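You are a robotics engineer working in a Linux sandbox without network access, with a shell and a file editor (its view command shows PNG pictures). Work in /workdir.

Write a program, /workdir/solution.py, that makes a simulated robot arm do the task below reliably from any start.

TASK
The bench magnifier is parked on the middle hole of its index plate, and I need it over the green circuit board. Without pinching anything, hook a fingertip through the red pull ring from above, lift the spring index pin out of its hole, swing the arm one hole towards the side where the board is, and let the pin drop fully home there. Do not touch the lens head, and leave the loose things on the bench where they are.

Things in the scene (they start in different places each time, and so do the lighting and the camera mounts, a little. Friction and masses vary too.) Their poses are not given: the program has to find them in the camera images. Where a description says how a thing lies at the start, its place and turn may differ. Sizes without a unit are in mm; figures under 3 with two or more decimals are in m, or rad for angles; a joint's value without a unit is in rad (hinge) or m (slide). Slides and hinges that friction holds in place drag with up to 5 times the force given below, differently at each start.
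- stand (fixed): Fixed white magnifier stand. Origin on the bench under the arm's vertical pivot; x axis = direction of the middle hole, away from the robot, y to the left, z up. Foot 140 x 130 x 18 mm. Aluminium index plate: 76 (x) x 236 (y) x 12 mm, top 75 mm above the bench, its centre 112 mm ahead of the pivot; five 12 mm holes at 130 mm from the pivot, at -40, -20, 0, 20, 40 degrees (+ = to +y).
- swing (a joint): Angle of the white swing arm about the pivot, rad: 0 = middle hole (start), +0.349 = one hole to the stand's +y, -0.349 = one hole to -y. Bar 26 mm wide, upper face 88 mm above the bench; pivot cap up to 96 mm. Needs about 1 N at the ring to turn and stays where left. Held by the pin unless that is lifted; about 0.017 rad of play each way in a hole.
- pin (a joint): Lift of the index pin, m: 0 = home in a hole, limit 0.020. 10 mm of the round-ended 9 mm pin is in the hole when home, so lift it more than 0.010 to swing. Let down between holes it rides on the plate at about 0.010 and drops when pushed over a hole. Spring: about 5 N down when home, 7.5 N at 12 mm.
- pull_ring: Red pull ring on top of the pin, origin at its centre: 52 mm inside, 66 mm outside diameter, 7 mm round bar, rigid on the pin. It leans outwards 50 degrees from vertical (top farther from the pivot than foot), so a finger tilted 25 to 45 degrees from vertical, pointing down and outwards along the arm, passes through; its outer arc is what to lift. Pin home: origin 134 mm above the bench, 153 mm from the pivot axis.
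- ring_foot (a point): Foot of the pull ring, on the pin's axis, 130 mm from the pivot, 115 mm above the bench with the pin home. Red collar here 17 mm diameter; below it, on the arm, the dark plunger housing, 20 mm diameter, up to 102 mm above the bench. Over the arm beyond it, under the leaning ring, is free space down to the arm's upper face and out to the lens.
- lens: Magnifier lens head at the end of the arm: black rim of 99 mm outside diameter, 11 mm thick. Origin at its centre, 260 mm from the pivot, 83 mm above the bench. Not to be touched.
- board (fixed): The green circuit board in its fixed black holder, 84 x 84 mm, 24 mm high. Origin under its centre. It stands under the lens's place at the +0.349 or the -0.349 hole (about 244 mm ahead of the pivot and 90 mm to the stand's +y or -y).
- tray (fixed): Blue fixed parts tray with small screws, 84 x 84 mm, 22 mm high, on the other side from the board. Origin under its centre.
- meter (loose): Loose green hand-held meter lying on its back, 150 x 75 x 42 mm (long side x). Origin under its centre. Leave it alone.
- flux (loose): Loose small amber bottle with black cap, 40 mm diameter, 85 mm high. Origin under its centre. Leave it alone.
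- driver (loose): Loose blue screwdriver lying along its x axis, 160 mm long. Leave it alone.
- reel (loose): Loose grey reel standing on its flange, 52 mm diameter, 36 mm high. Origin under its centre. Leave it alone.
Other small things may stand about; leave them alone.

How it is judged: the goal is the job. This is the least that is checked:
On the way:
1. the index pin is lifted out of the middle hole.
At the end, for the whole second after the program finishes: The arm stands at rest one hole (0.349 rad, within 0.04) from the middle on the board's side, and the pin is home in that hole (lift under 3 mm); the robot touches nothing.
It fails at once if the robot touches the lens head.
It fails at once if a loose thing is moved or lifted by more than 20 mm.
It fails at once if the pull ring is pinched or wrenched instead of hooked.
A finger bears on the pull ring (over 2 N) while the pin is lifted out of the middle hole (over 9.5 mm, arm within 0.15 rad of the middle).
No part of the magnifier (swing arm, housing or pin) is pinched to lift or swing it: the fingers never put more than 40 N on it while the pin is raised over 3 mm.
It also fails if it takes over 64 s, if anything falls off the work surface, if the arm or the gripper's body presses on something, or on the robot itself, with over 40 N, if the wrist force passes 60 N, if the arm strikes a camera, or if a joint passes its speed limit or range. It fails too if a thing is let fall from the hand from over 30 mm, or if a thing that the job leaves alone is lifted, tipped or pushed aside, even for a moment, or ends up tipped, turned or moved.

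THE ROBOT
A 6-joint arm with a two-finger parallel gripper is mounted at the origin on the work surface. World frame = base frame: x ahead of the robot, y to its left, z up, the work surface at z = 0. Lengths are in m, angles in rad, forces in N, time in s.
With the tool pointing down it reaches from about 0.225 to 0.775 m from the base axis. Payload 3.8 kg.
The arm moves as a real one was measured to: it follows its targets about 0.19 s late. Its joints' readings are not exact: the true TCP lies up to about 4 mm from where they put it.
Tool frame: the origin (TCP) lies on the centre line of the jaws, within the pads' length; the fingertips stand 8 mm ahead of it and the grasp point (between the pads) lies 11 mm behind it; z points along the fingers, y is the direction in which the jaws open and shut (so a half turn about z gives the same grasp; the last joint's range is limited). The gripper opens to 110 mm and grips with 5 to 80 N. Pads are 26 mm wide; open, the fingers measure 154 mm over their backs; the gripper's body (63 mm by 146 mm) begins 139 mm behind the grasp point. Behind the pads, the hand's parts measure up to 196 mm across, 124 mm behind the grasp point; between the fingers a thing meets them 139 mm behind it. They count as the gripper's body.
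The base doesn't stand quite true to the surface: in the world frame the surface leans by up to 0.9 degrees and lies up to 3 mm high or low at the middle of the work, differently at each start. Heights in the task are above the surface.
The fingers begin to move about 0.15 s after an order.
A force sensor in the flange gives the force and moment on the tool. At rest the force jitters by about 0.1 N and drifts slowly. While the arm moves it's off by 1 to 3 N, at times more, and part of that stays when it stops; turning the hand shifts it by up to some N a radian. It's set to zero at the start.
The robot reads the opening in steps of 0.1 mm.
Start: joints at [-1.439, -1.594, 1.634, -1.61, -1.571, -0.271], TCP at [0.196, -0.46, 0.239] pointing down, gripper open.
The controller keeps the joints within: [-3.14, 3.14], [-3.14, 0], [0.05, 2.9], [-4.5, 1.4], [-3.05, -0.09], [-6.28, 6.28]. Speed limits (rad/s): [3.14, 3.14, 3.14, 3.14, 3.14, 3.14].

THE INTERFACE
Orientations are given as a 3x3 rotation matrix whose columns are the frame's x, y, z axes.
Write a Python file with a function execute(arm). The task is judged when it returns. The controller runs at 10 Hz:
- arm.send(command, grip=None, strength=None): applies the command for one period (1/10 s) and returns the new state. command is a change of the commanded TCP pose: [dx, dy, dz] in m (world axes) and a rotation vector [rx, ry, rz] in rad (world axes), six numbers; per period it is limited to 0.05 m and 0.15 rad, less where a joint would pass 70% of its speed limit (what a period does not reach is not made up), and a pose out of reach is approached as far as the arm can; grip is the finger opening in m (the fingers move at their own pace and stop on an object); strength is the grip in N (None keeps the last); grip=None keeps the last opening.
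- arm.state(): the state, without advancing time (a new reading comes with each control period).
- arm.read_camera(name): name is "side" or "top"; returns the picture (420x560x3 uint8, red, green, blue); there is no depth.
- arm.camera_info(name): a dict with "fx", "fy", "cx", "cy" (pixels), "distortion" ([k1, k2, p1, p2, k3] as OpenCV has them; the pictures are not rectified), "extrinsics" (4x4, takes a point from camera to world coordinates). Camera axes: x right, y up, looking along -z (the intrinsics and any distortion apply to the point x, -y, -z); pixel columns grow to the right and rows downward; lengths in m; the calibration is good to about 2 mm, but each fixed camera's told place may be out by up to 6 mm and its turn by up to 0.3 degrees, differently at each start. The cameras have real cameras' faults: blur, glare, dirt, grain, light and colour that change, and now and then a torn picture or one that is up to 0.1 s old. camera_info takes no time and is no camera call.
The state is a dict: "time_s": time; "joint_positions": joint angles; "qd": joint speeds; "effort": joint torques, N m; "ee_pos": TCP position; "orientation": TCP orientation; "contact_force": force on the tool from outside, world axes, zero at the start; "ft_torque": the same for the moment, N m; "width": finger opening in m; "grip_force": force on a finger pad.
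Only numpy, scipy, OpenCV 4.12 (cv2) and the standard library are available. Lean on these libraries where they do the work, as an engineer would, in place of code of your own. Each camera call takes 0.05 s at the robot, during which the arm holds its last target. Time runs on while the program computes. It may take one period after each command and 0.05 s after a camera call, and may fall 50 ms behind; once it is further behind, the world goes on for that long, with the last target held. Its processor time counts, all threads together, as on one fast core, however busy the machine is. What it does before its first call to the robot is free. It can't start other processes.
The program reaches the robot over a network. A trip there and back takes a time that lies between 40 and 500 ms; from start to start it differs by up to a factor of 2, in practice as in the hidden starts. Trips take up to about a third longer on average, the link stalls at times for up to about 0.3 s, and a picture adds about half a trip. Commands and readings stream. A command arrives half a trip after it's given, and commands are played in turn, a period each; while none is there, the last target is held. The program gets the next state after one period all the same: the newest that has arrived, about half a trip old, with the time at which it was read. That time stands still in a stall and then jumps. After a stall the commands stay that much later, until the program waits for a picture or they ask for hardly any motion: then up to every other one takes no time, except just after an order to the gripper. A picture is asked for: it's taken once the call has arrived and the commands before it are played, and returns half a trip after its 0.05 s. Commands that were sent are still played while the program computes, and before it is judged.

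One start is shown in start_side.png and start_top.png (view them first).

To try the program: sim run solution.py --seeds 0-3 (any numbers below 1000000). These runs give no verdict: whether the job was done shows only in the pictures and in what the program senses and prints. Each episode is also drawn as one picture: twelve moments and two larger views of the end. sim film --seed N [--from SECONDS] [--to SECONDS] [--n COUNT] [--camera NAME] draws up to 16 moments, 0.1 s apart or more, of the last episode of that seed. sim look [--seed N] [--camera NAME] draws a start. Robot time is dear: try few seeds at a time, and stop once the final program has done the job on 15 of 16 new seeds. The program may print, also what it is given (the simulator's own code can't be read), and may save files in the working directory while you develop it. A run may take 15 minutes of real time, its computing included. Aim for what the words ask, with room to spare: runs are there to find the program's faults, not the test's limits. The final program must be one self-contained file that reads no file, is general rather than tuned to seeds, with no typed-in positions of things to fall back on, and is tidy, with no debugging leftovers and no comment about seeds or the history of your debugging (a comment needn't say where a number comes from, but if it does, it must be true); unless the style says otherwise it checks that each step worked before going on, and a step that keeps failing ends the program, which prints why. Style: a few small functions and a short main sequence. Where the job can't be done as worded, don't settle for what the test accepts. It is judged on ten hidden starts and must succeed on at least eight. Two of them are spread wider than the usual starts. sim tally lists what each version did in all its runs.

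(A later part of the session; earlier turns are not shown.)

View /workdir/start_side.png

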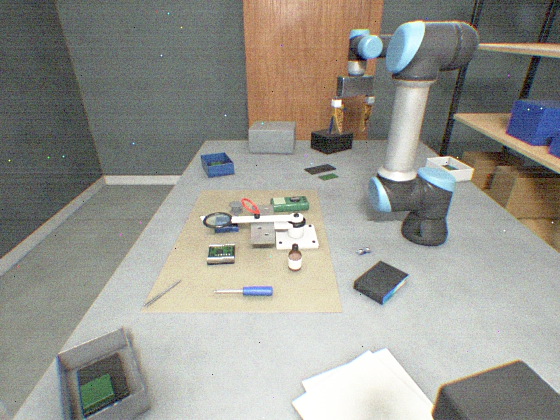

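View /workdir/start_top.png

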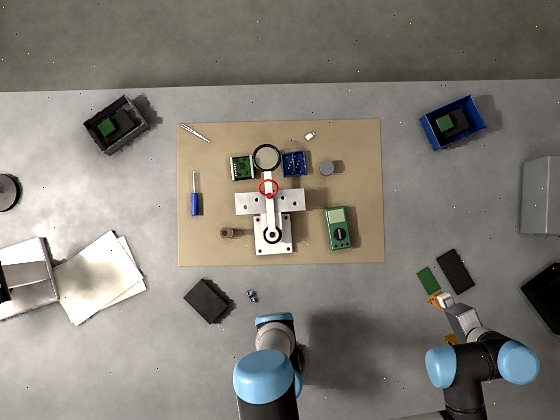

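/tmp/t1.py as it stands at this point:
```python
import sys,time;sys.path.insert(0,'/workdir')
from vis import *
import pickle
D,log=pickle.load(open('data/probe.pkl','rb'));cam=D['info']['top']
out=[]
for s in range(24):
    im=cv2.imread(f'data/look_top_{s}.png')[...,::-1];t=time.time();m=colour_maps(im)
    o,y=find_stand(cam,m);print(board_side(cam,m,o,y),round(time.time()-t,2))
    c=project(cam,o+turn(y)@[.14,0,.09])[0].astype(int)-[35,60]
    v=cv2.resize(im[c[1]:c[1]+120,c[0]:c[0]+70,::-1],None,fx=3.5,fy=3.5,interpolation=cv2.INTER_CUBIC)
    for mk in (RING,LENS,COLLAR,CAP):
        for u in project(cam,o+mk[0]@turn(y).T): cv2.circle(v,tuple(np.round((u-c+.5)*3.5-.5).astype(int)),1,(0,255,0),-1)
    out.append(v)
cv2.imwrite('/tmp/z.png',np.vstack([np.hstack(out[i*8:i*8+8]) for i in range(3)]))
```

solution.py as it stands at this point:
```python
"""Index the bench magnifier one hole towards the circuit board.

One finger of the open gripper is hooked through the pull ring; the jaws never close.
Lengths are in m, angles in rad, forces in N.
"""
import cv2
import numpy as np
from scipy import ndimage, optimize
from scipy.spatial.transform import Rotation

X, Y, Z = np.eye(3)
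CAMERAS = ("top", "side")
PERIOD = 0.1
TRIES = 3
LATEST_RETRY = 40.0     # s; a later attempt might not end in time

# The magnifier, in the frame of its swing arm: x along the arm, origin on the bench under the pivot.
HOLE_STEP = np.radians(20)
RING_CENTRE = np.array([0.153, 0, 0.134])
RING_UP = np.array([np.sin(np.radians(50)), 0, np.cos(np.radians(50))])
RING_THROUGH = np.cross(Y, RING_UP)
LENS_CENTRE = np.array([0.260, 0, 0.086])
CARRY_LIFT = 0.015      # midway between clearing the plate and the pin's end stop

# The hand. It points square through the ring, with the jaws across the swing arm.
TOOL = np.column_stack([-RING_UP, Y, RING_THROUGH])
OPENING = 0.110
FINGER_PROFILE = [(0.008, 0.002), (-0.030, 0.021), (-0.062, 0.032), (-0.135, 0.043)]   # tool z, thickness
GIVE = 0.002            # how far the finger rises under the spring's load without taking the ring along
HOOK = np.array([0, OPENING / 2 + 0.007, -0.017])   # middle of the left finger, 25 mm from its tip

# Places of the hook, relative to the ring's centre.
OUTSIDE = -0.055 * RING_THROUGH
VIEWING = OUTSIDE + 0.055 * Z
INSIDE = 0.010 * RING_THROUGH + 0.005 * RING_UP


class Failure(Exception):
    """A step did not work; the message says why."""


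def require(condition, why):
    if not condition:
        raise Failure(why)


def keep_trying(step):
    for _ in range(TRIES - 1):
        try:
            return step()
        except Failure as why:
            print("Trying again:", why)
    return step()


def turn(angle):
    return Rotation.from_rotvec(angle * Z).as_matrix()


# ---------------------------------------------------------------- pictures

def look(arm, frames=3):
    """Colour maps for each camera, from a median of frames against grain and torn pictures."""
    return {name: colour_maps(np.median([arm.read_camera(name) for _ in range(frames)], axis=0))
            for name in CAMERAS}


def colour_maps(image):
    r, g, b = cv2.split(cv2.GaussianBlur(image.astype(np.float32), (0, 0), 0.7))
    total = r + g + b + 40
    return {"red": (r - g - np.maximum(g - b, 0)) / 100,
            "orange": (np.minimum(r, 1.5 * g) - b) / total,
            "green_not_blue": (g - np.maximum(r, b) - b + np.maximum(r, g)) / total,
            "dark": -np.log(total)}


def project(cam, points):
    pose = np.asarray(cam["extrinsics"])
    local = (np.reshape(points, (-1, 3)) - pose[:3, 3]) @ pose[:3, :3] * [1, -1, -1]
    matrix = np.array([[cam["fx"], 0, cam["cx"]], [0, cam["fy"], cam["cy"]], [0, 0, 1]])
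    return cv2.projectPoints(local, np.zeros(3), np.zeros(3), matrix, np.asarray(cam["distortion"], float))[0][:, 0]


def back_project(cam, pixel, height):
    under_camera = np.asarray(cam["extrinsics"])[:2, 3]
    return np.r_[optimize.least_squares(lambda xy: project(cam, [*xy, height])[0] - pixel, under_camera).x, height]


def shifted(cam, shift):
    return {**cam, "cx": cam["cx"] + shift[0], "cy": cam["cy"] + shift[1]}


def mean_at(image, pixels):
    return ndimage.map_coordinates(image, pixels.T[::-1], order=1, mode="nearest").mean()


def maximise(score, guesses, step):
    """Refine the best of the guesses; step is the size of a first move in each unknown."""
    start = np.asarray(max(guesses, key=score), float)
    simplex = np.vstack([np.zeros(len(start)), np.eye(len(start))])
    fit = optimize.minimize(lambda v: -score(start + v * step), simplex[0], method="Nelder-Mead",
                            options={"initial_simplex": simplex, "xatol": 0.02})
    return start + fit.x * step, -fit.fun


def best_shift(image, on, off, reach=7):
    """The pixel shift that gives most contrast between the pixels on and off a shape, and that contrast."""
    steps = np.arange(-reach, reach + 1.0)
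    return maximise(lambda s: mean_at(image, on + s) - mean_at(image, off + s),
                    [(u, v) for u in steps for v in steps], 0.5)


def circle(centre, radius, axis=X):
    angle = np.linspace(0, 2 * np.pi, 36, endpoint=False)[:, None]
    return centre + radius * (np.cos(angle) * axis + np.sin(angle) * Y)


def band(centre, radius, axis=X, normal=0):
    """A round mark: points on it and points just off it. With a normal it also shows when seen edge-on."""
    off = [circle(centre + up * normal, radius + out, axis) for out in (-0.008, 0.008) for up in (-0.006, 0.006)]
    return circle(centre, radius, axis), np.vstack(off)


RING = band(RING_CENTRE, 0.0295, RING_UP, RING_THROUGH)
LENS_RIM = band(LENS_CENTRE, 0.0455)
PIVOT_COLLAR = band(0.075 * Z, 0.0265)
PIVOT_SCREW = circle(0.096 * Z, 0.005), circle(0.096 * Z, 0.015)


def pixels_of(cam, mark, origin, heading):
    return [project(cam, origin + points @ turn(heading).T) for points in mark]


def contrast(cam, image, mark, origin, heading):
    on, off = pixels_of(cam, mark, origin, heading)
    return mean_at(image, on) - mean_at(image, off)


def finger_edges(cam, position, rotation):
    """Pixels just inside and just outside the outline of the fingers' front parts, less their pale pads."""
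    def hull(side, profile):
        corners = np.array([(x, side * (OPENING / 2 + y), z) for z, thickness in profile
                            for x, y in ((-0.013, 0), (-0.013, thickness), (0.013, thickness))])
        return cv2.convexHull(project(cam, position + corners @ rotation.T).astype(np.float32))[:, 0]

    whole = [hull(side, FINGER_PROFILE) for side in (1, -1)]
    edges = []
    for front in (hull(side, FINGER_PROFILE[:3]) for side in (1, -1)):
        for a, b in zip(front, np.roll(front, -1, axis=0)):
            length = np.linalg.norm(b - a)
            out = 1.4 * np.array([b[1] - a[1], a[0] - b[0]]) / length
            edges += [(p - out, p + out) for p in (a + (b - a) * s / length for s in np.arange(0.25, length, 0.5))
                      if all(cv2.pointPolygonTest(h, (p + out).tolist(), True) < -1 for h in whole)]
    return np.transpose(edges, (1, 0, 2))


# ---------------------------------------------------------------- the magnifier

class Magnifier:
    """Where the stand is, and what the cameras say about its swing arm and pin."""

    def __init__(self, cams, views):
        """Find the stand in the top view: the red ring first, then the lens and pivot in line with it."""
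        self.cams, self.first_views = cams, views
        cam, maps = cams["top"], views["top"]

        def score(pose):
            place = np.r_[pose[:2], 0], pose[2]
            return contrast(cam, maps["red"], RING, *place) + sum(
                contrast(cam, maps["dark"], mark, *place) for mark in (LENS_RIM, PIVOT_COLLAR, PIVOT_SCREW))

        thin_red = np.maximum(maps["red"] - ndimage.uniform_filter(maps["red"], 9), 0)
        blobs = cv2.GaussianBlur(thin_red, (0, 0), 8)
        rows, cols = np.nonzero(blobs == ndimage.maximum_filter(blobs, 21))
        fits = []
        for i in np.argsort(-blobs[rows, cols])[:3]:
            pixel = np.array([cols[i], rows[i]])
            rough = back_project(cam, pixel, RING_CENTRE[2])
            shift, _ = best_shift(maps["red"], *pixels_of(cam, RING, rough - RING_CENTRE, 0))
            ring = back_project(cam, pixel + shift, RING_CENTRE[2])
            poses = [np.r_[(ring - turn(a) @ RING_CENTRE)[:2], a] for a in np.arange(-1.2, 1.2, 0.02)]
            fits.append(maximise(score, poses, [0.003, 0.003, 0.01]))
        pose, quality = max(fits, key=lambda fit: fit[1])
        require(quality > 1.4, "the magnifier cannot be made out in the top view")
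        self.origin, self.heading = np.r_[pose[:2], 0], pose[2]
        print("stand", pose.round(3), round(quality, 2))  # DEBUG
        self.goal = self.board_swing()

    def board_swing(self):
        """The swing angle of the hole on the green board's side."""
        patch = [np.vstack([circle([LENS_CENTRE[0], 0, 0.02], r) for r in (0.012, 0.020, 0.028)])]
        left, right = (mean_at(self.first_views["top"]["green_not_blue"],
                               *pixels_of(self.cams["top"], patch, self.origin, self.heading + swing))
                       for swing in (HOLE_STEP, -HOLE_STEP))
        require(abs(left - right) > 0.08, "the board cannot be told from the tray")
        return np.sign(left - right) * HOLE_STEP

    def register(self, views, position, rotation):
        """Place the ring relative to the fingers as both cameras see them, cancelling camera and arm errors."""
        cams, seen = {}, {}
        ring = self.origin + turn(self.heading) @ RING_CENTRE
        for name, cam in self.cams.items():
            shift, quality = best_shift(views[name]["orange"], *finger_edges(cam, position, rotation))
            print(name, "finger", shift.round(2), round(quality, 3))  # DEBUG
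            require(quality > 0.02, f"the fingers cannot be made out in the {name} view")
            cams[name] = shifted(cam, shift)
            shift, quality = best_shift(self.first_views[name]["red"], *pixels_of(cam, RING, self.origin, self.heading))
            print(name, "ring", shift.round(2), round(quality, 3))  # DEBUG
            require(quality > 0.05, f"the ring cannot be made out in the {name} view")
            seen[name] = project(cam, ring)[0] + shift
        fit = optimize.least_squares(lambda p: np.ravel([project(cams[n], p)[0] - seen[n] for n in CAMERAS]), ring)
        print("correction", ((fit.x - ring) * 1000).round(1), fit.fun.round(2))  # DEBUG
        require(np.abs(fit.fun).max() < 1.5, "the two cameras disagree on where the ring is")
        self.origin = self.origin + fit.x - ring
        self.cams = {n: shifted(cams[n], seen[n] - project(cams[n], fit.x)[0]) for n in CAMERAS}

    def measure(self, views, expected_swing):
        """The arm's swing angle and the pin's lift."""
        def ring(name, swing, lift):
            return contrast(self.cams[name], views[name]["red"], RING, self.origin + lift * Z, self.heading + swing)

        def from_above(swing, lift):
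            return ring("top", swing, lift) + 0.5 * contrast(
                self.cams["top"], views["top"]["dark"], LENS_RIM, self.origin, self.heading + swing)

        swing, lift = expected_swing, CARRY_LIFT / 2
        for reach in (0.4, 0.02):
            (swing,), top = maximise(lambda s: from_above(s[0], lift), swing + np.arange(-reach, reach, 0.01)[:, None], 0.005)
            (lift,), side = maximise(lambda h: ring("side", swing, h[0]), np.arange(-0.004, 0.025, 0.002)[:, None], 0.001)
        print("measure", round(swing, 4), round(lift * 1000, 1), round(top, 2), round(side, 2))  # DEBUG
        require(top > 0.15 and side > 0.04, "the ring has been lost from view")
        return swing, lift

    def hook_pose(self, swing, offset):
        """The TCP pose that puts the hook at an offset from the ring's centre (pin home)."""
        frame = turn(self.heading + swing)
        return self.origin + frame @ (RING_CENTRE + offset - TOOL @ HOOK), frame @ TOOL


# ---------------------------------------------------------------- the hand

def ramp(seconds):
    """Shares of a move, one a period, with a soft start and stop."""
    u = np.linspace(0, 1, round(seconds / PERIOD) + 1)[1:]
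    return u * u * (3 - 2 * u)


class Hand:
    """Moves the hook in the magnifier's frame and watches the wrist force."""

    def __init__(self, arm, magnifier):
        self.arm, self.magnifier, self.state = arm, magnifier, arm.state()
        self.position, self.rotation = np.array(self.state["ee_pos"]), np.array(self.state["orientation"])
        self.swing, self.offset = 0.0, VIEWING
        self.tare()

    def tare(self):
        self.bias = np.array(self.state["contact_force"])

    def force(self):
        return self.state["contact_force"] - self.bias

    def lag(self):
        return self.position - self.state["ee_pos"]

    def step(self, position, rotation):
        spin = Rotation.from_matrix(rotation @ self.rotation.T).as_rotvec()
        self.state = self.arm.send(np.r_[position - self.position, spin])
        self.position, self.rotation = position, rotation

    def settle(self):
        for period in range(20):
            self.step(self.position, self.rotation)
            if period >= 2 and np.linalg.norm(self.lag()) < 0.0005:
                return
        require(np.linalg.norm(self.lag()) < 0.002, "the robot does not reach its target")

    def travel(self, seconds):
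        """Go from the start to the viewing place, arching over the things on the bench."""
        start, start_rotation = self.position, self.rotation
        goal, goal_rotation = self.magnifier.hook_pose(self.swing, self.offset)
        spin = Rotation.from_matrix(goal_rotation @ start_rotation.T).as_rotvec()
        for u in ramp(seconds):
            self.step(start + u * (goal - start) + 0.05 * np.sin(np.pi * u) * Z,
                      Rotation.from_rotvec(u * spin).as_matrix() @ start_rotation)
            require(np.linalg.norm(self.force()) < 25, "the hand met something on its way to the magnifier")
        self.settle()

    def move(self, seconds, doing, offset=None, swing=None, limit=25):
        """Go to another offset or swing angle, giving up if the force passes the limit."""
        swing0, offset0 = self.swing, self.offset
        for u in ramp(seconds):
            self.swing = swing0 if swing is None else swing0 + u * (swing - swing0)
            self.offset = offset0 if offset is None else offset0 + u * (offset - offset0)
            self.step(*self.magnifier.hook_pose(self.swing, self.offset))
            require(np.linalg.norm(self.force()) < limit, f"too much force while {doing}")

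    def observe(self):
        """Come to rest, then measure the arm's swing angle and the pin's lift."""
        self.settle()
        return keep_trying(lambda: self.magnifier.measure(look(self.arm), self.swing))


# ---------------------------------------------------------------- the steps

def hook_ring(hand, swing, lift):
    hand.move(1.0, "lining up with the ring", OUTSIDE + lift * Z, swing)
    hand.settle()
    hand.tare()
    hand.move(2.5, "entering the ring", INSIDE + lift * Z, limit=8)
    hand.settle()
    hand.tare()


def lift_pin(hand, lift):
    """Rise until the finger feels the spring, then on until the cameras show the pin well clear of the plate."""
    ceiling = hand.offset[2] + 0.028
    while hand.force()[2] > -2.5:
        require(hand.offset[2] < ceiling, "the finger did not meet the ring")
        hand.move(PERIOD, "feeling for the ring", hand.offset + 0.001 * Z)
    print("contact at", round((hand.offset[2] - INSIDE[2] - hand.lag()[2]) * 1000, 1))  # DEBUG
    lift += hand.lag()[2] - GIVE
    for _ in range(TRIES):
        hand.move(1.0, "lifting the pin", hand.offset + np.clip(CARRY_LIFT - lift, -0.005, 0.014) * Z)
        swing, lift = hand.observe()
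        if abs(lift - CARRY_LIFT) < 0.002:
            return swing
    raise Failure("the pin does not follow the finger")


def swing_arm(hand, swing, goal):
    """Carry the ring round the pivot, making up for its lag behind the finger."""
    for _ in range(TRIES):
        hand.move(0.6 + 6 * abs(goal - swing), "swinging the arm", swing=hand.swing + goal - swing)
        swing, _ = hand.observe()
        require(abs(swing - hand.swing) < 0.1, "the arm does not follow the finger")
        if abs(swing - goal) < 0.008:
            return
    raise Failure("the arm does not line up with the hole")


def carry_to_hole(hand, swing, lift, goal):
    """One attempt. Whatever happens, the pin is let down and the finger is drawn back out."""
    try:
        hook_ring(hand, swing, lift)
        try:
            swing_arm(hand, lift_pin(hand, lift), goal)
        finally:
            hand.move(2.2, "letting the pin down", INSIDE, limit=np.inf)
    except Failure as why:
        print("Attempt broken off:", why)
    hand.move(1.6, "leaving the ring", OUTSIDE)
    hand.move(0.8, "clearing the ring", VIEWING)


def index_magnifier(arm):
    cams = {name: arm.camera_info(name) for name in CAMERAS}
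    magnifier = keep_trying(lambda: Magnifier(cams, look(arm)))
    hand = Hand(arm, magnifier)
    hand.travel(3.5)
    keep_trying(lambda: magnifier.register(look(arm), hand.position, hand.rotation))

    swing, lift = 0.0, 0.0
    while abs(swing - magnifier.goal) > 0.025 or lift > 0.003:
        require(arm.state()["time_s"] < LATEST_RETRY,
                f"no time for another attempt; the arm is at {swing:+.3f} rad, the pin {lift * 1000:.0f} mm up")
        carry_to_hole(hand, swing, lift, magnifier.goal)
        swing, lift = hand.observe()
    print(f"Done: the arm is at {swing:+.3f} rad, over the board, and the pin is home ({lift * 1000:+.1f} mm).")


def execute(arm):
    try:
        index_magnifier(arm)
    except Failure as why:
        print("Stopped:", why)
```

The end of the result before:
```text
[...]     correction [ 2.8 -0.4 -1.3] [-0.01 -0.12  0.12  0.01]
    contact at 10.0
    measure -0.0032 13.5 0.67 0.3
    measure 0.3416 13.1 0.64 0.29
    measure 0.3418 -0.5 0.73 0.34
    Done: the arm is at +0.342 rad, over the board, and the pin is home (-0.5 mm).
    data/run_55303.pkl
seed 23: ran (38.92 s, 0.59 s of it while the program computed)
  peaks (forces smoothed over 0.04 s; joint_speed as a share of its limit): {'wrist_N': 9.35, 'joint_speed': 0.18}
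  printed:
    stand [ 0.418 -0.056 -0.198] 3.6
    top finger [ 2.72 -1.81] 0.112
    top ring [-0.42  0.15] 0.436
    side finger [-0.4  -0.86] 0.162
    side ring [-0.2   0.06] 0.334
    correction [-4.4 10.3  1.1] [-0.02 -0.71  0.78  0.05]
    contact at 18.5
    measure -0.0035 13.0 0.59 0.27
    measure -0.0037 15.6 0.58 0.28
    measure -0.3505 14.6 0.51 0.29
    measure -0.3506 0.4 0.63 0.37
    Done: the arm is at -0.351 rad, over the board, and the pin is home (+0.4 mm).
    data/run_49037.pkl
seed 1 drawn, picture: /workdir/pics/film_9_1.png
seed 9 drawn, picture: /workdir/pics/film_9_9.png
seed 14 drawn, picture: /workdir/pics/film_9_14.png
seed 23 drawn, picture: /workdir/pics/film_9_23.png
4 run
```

```bash
cd /workdir; python3 /tmp/plot.py data/run_49037.pkl; cp /tmp/z.png /tmp/z1.png; python3 /tmp/plot.py data/run_55303.pkl
```

View /tmp/z1.png

View /tmp/z.png

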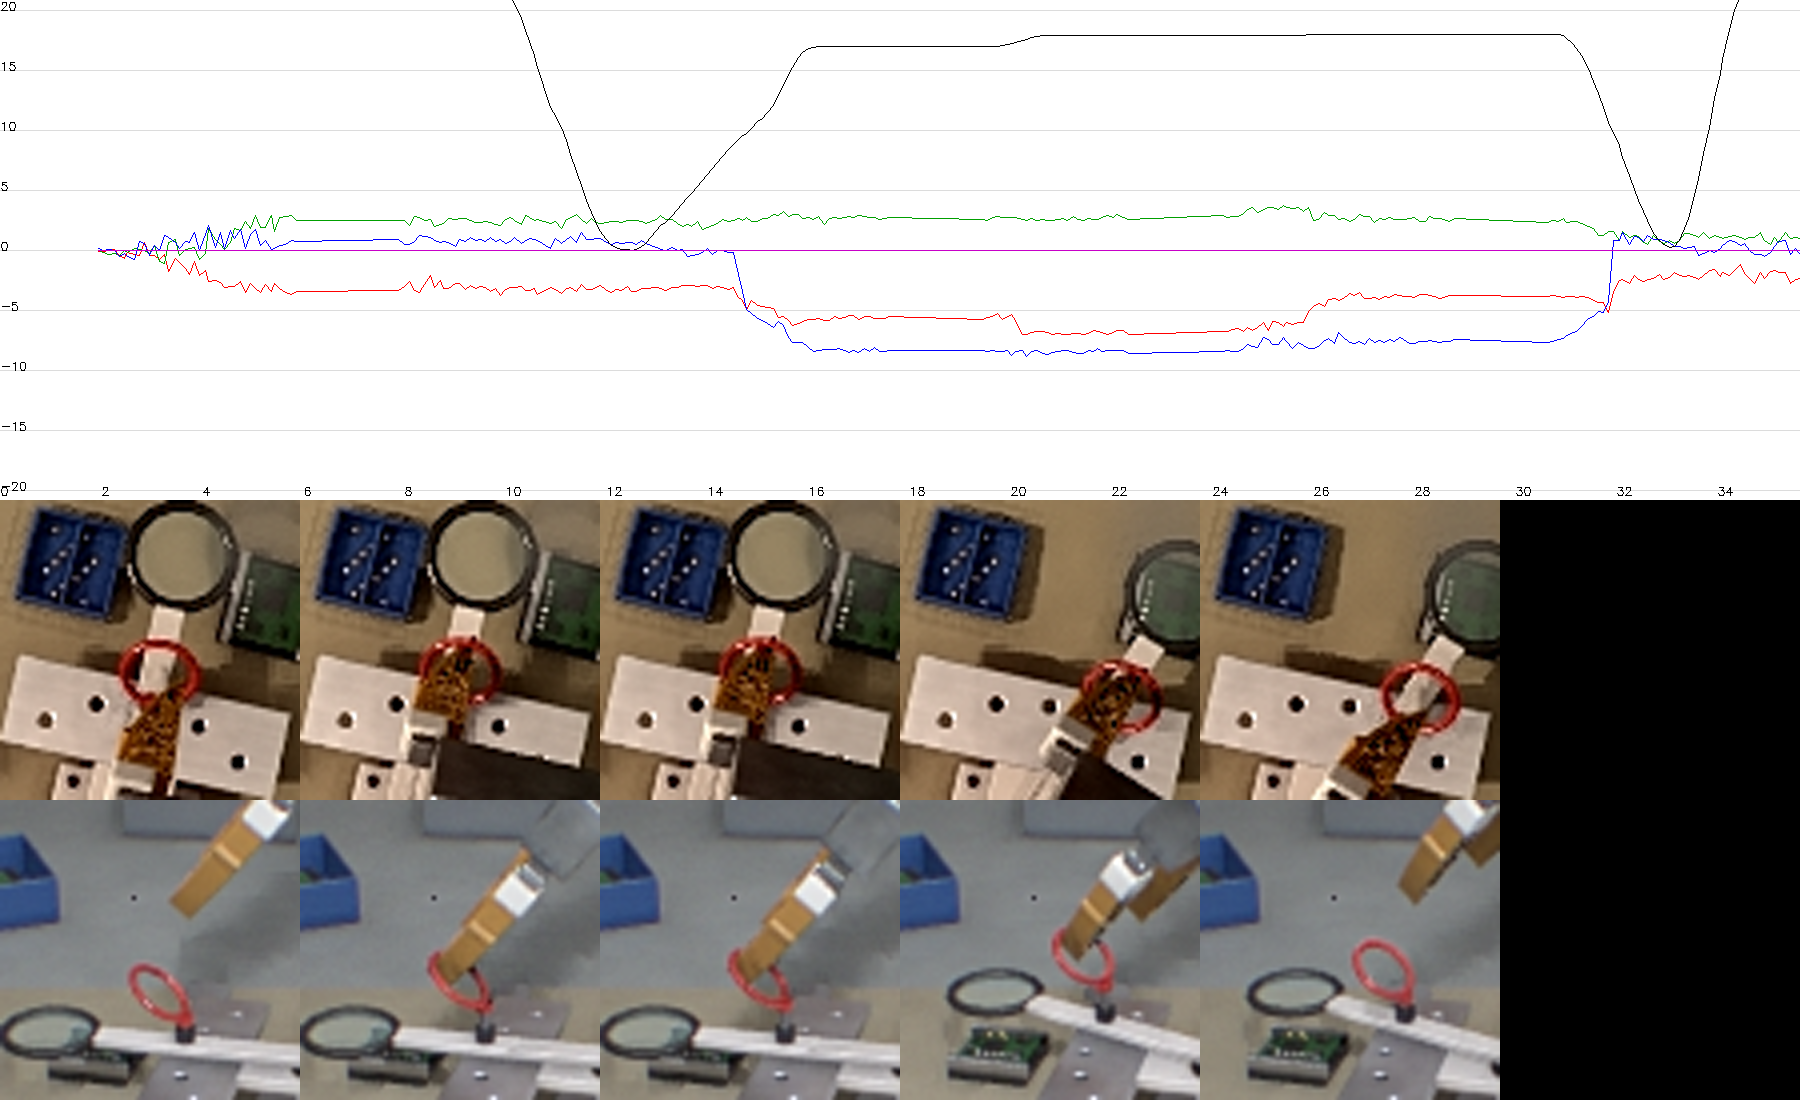

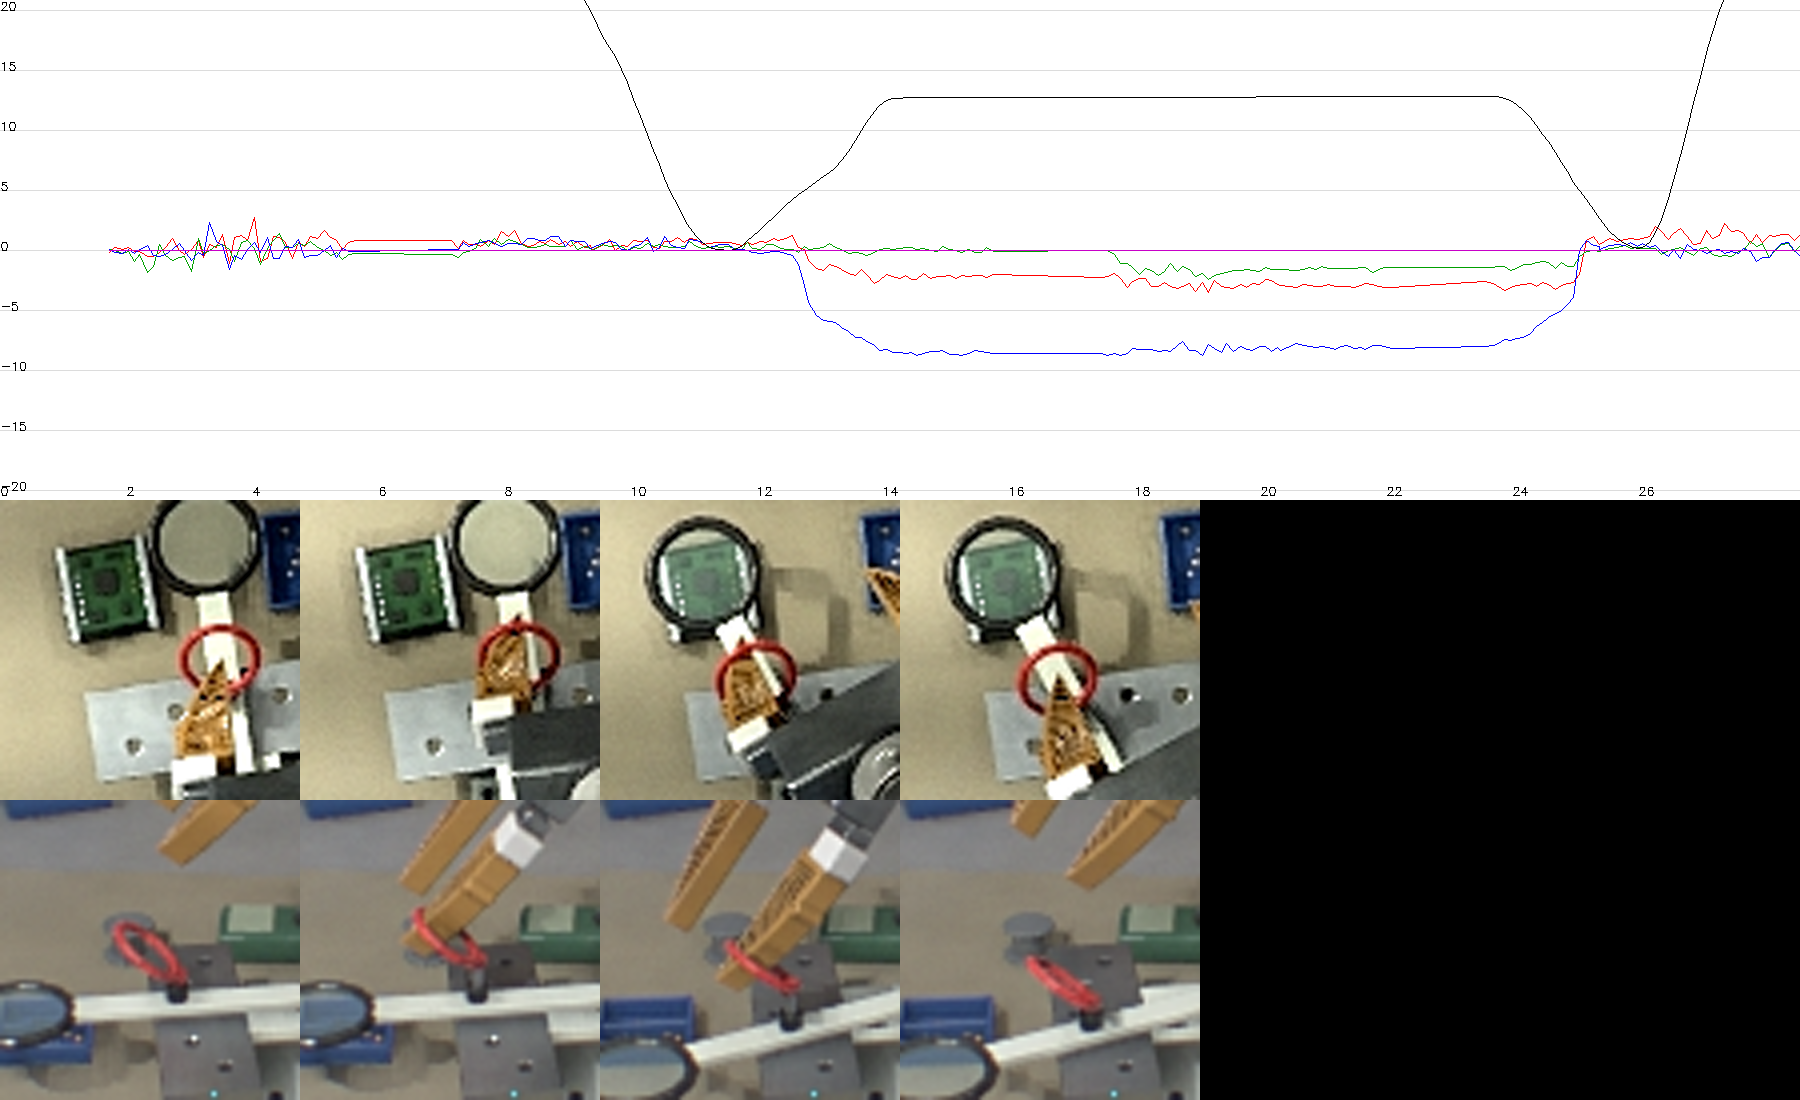

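```bash
cd /workdir; cat > /tmp/t5.py <<'E'
import sys,glob,io,contextlib;sys.path.insert(0,'/workdir')
from solution import *
import pickle
for f in sorted(glob.glob('data/run_*.pkl')):
    info,log,pics=pickle.load(open(f,'rb'))
    groups={}
    for n,i,s,p in pics: groups.setdefault(i,{}).setdefault(n,[]).append(p);groups[i]['s']=s
    keys=sorted(groups);V=lambda k:{c:colour_maps(np.median(groups[k][c][:3],0)) for c in CAMERAS}
    with contextlib.redirect_stdout(io.StringIO()): m=Magnifier(info,V(keys[0]))
    s=groups[keys[1]]['s'];v=V(keys[1]);ring=m.origin+turn(m.heading)@RING_CENTRE;cams={};seen={}
    for n,cam in info.items():
        cams[n]=shifted(cam,best_shift(v[n]['orange'],*finger_edges(cam,s['ee_pos'],s['orientation']))[0])
        seen[n]=project(cam,ring)[0]+best_shift(m.first_views[n]['red'],*pixels_of(cam,RING,m.origin,m.heading))[0]
    P=np.array([l[1]['ee_pos'] for l in log]);F=np.array([l[1]['contact_force'] for l in log])
    i0=keys[1]+np.argmin(P[keys[1]:keys[1]+70,2]);i=i0+np.argmax(F[i0:,2]<F[i0+3,2]-2.5)
    h=(P[i]+P[i-1])/2+log[i][1]['orientation']@[0,.062,-.017]
    print(f,round(m.heading,2),end=' ')
    for w in(1,.5,.1):
        x=optimize.least_squares(lambda p:np.ravel([project(cams[n],p)[0]-seen[n] for n in CAMERAS])*[1,w,1,1],ring).x
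        d=turn(m.heading).T@(h-x);print('| up %.1f depth %.1f y %.1f'%(d@RING_UP*1000,d@RING_THROUGH*1000+25,d[1]*1000),end=' ')
    print()
E
python3 /tmp/t5.py
```

```text
data/run_49037.pkl -0.2 | up 16.6 depth 21.1 y 0.0 | up 15.3 depth 20.2 y -0.3 | up 14.4 depth 19.5 y -0.5 
data/run_50164.pkl 0.23 | up 10.5 depth 28.3 y -0.0 | up 10.8 depth 28.5 y -0.1 | up 11.0 depth 28.7 y -0.2 
data/run_51292.pkl -0.24 | up 14.6 depth 16.4 y -0.0 | up 14.4 depth 16.3 y -0.0 | up 14.2 depth 16.2 y -0.1 
data/run_55303.pkl 0.17 | up 11.1 depth 27.5 y -0.0 | up 10.9 depth 27.4 y 0.0 | up 10.8 depth 27.3 y 0.1 
data/run_57423.pkl 0.13 | up 12.4 depth 25.9 y -0.0 | up 12.4 depth 25.9 y -0.0 | up 12.4 depth 25.9 y -0.0
```

```bash
cd /workdir; python3 - <<'E'
s=open('solution.py').read()
def rep(a,b):
    global s
    assert s.count(a)==1,a
    s=s.replace(a,b)
rep('''OUTSIDE = -0.055 * RING_THROUGH
VIEWING = OUTSIDE + 0.055 * Z
INSIDE = 0.010 * RING_THROUGH + 0.005 * RING_UP
''','''VIEWING = -0.055 * RING_THROUGH + 0.055 * Z
OUTSIDE = -0.042 * RING_THROUGH
INSIDE = 0.011 * RING_THROUGH + 0.004 * RING_UP
''')
rep('''GIVE = 0.002            # how far the finger rises under the spring's load without taking the ring along
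HOOK = np.array([0, OPENING / 2 + 0.007, -0.017])   # middle of the left finger, 25 mm from its tip''',
'''HOOK = np.array([0, OPENING / 2 + 0.008, -0.017])   # middle of the left finger, 25 mm from its tip
SAG = 0.0025            # how far the robot gives under the pin's spring''')
rep("- GIVE","- SAG")
rep("LATEST_RETRY = 40.0 ","LATEST_RETRY = 39.0 ")
rep("quality > 1.4","quality > 1.3")
rep('''        fit = optimize.least_squares(lambda p: np.ravel([project(cams[n], p)[0] - seen[n] for n in CAMERAS]), ring)
''','''        weights = [1, 0.4, 1, 1]    # from above, the pointed fingers are placed less surely along their length
        fit = optimize.least_squares(
            lambda p: np.ravel([project(cams[n], p)[0] - seen[n] for n in CAMERAS]) * weights, ring)
''')
rep('''        for period in range(20):
            self.step(self.position, self.rotation)
            if period >= 2 and np.linalg.norm(self.lag()) < 0.0005:
                return
        require(np.linalg.norm(self.lag()) < 0.002, "the robot does not reach its target")
''','''        for period in range(25):
            self.step(self.position, self.rotation)
            if period >= 3 and np.abs(self.state["qd"]).max() < 0.01 and np.linalg.norm(self.lag()) < 0.005:
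                return
        raise Failure("the robot does not come to rest at its target")
''')
rep('hand.move(1.0, "lining up','hand.move(1.2, "lining up')
rep('hand.move(2.5, "entering','hand.move(3.5, "entering')
rep('INSIDE, limit=np.inf)','INSIDE, limit=50)')
rep('hand.move(1.6, "leaving the ring", OUTSIDE)','hand.move(1.5, "leaving the ring", OUTSIDE, limit=50)')
rep("lift > 0.003:","lift > 0.004:")
open('solution.py','w').write(s)
E
python3 - <<'E'
import pickle,numpy as np,glob
for f in glob.glob('/workdir/data/run_*.pkl'):
    info,log,pics=pickle.load(open(f,'rb'))
    C=np.array([np.abs(l[0]).max() for l in log]);Q=np.array([np.abs(l[1]['qd']).max() for l in log])
    rest=[i for i in range(8,len(C)) if C[i-7:i+1].max()<1e-9];print(f,len(rest),np.round(np.percentile(Q[rest],[50,90,100]),4) if rest else '')
E
for s in $(seq 24 71); do p=$(sim look --seed $s --camera top | awk '{print $2}'); mv $p data/look_top_$s.png; done
cat > /tmp/t6.py <<'E'
import sys,io,contextlib;sys.path.insert(0,'/workdir')
from solution import *
import pickle
D,log=pickle.load(open('data/probe.pkl','rb'));cam=D['info']['top'];out=[];Q=[]
for s in range(72):
    im=cv2.imread(f'data/look_top_{s}.png')[...,::-1];b=io.StringIO()
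    try:
        with contextlib.redirect_stdout(b): m=Magnifier(D['info'],{'top':colour_maps(im)})
    except Failure as e: print(s,e);continue
    Q.append([*m.origin[:2],m.heading,float(b.getvalue().split()[-1])])
    if s<24: continue
    o,y=m.origin,m.heading
    c=project(cam,o+turn(y)@[.14,0,.09])[0].astype(int)-[50,60]
    v=cv2.resize(im[c[1]:c[1]+120,c[0]:c[0]+100,::-1],None,fx=2,fy=2,interpolation=cv2.INTER_CUBIC)
    for mk in (RING,LENS_RIM,PIVOT_COLLAR):
        for u in project(cam,o+mk[0][::2]@turn(y).T): cv2.circle(v,tuple(np.round((u-c+.5)*2-.5).astype(int)),1,(0,255,255),-1)
    u=project(cam,o+turn(y+m.goal)@[.26,0,.02])[0];cv2.circle(v,tuple(np.round((u-c)*2).astype(int)),4,(255,0,255),-1)
    out.append(v)
Q=np.array(Q);print(Q.min(0),Q.max(0),np.sort(Q[:,3])[:6])
cv2.imwrite('/tmp/z.png',np.vstack([np.hstack(out[i*8:i*8+8]) for i in range(len(out)//8)]))
E
python3 /tmp/t6.py
```

View /tmp/z.png

```text
/workdir/data/run_50164.pkl 39 [0.0017 0.0024 0.0033]
/workdir/data/run_49037.pkl 39 [0.0018 0.0024 0.0035]
/workdir/data/run_55303.pkl 26 [0.0016 0.0025 0.0029]
/workdir/data/run_57423.pkl 26 [0.0018 0.0028 0.0032]
/workdir/data/run_51292.pkl 1 [0.0034 0.0034 0.0034]
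[ 0.39980898 -0.18513103 -0.25189094  1.81      ] [0.49160096 0.16683482 0.25909166 4.51      ] [1.81 2.4  2.47 2.68 2.79 2.81]
```

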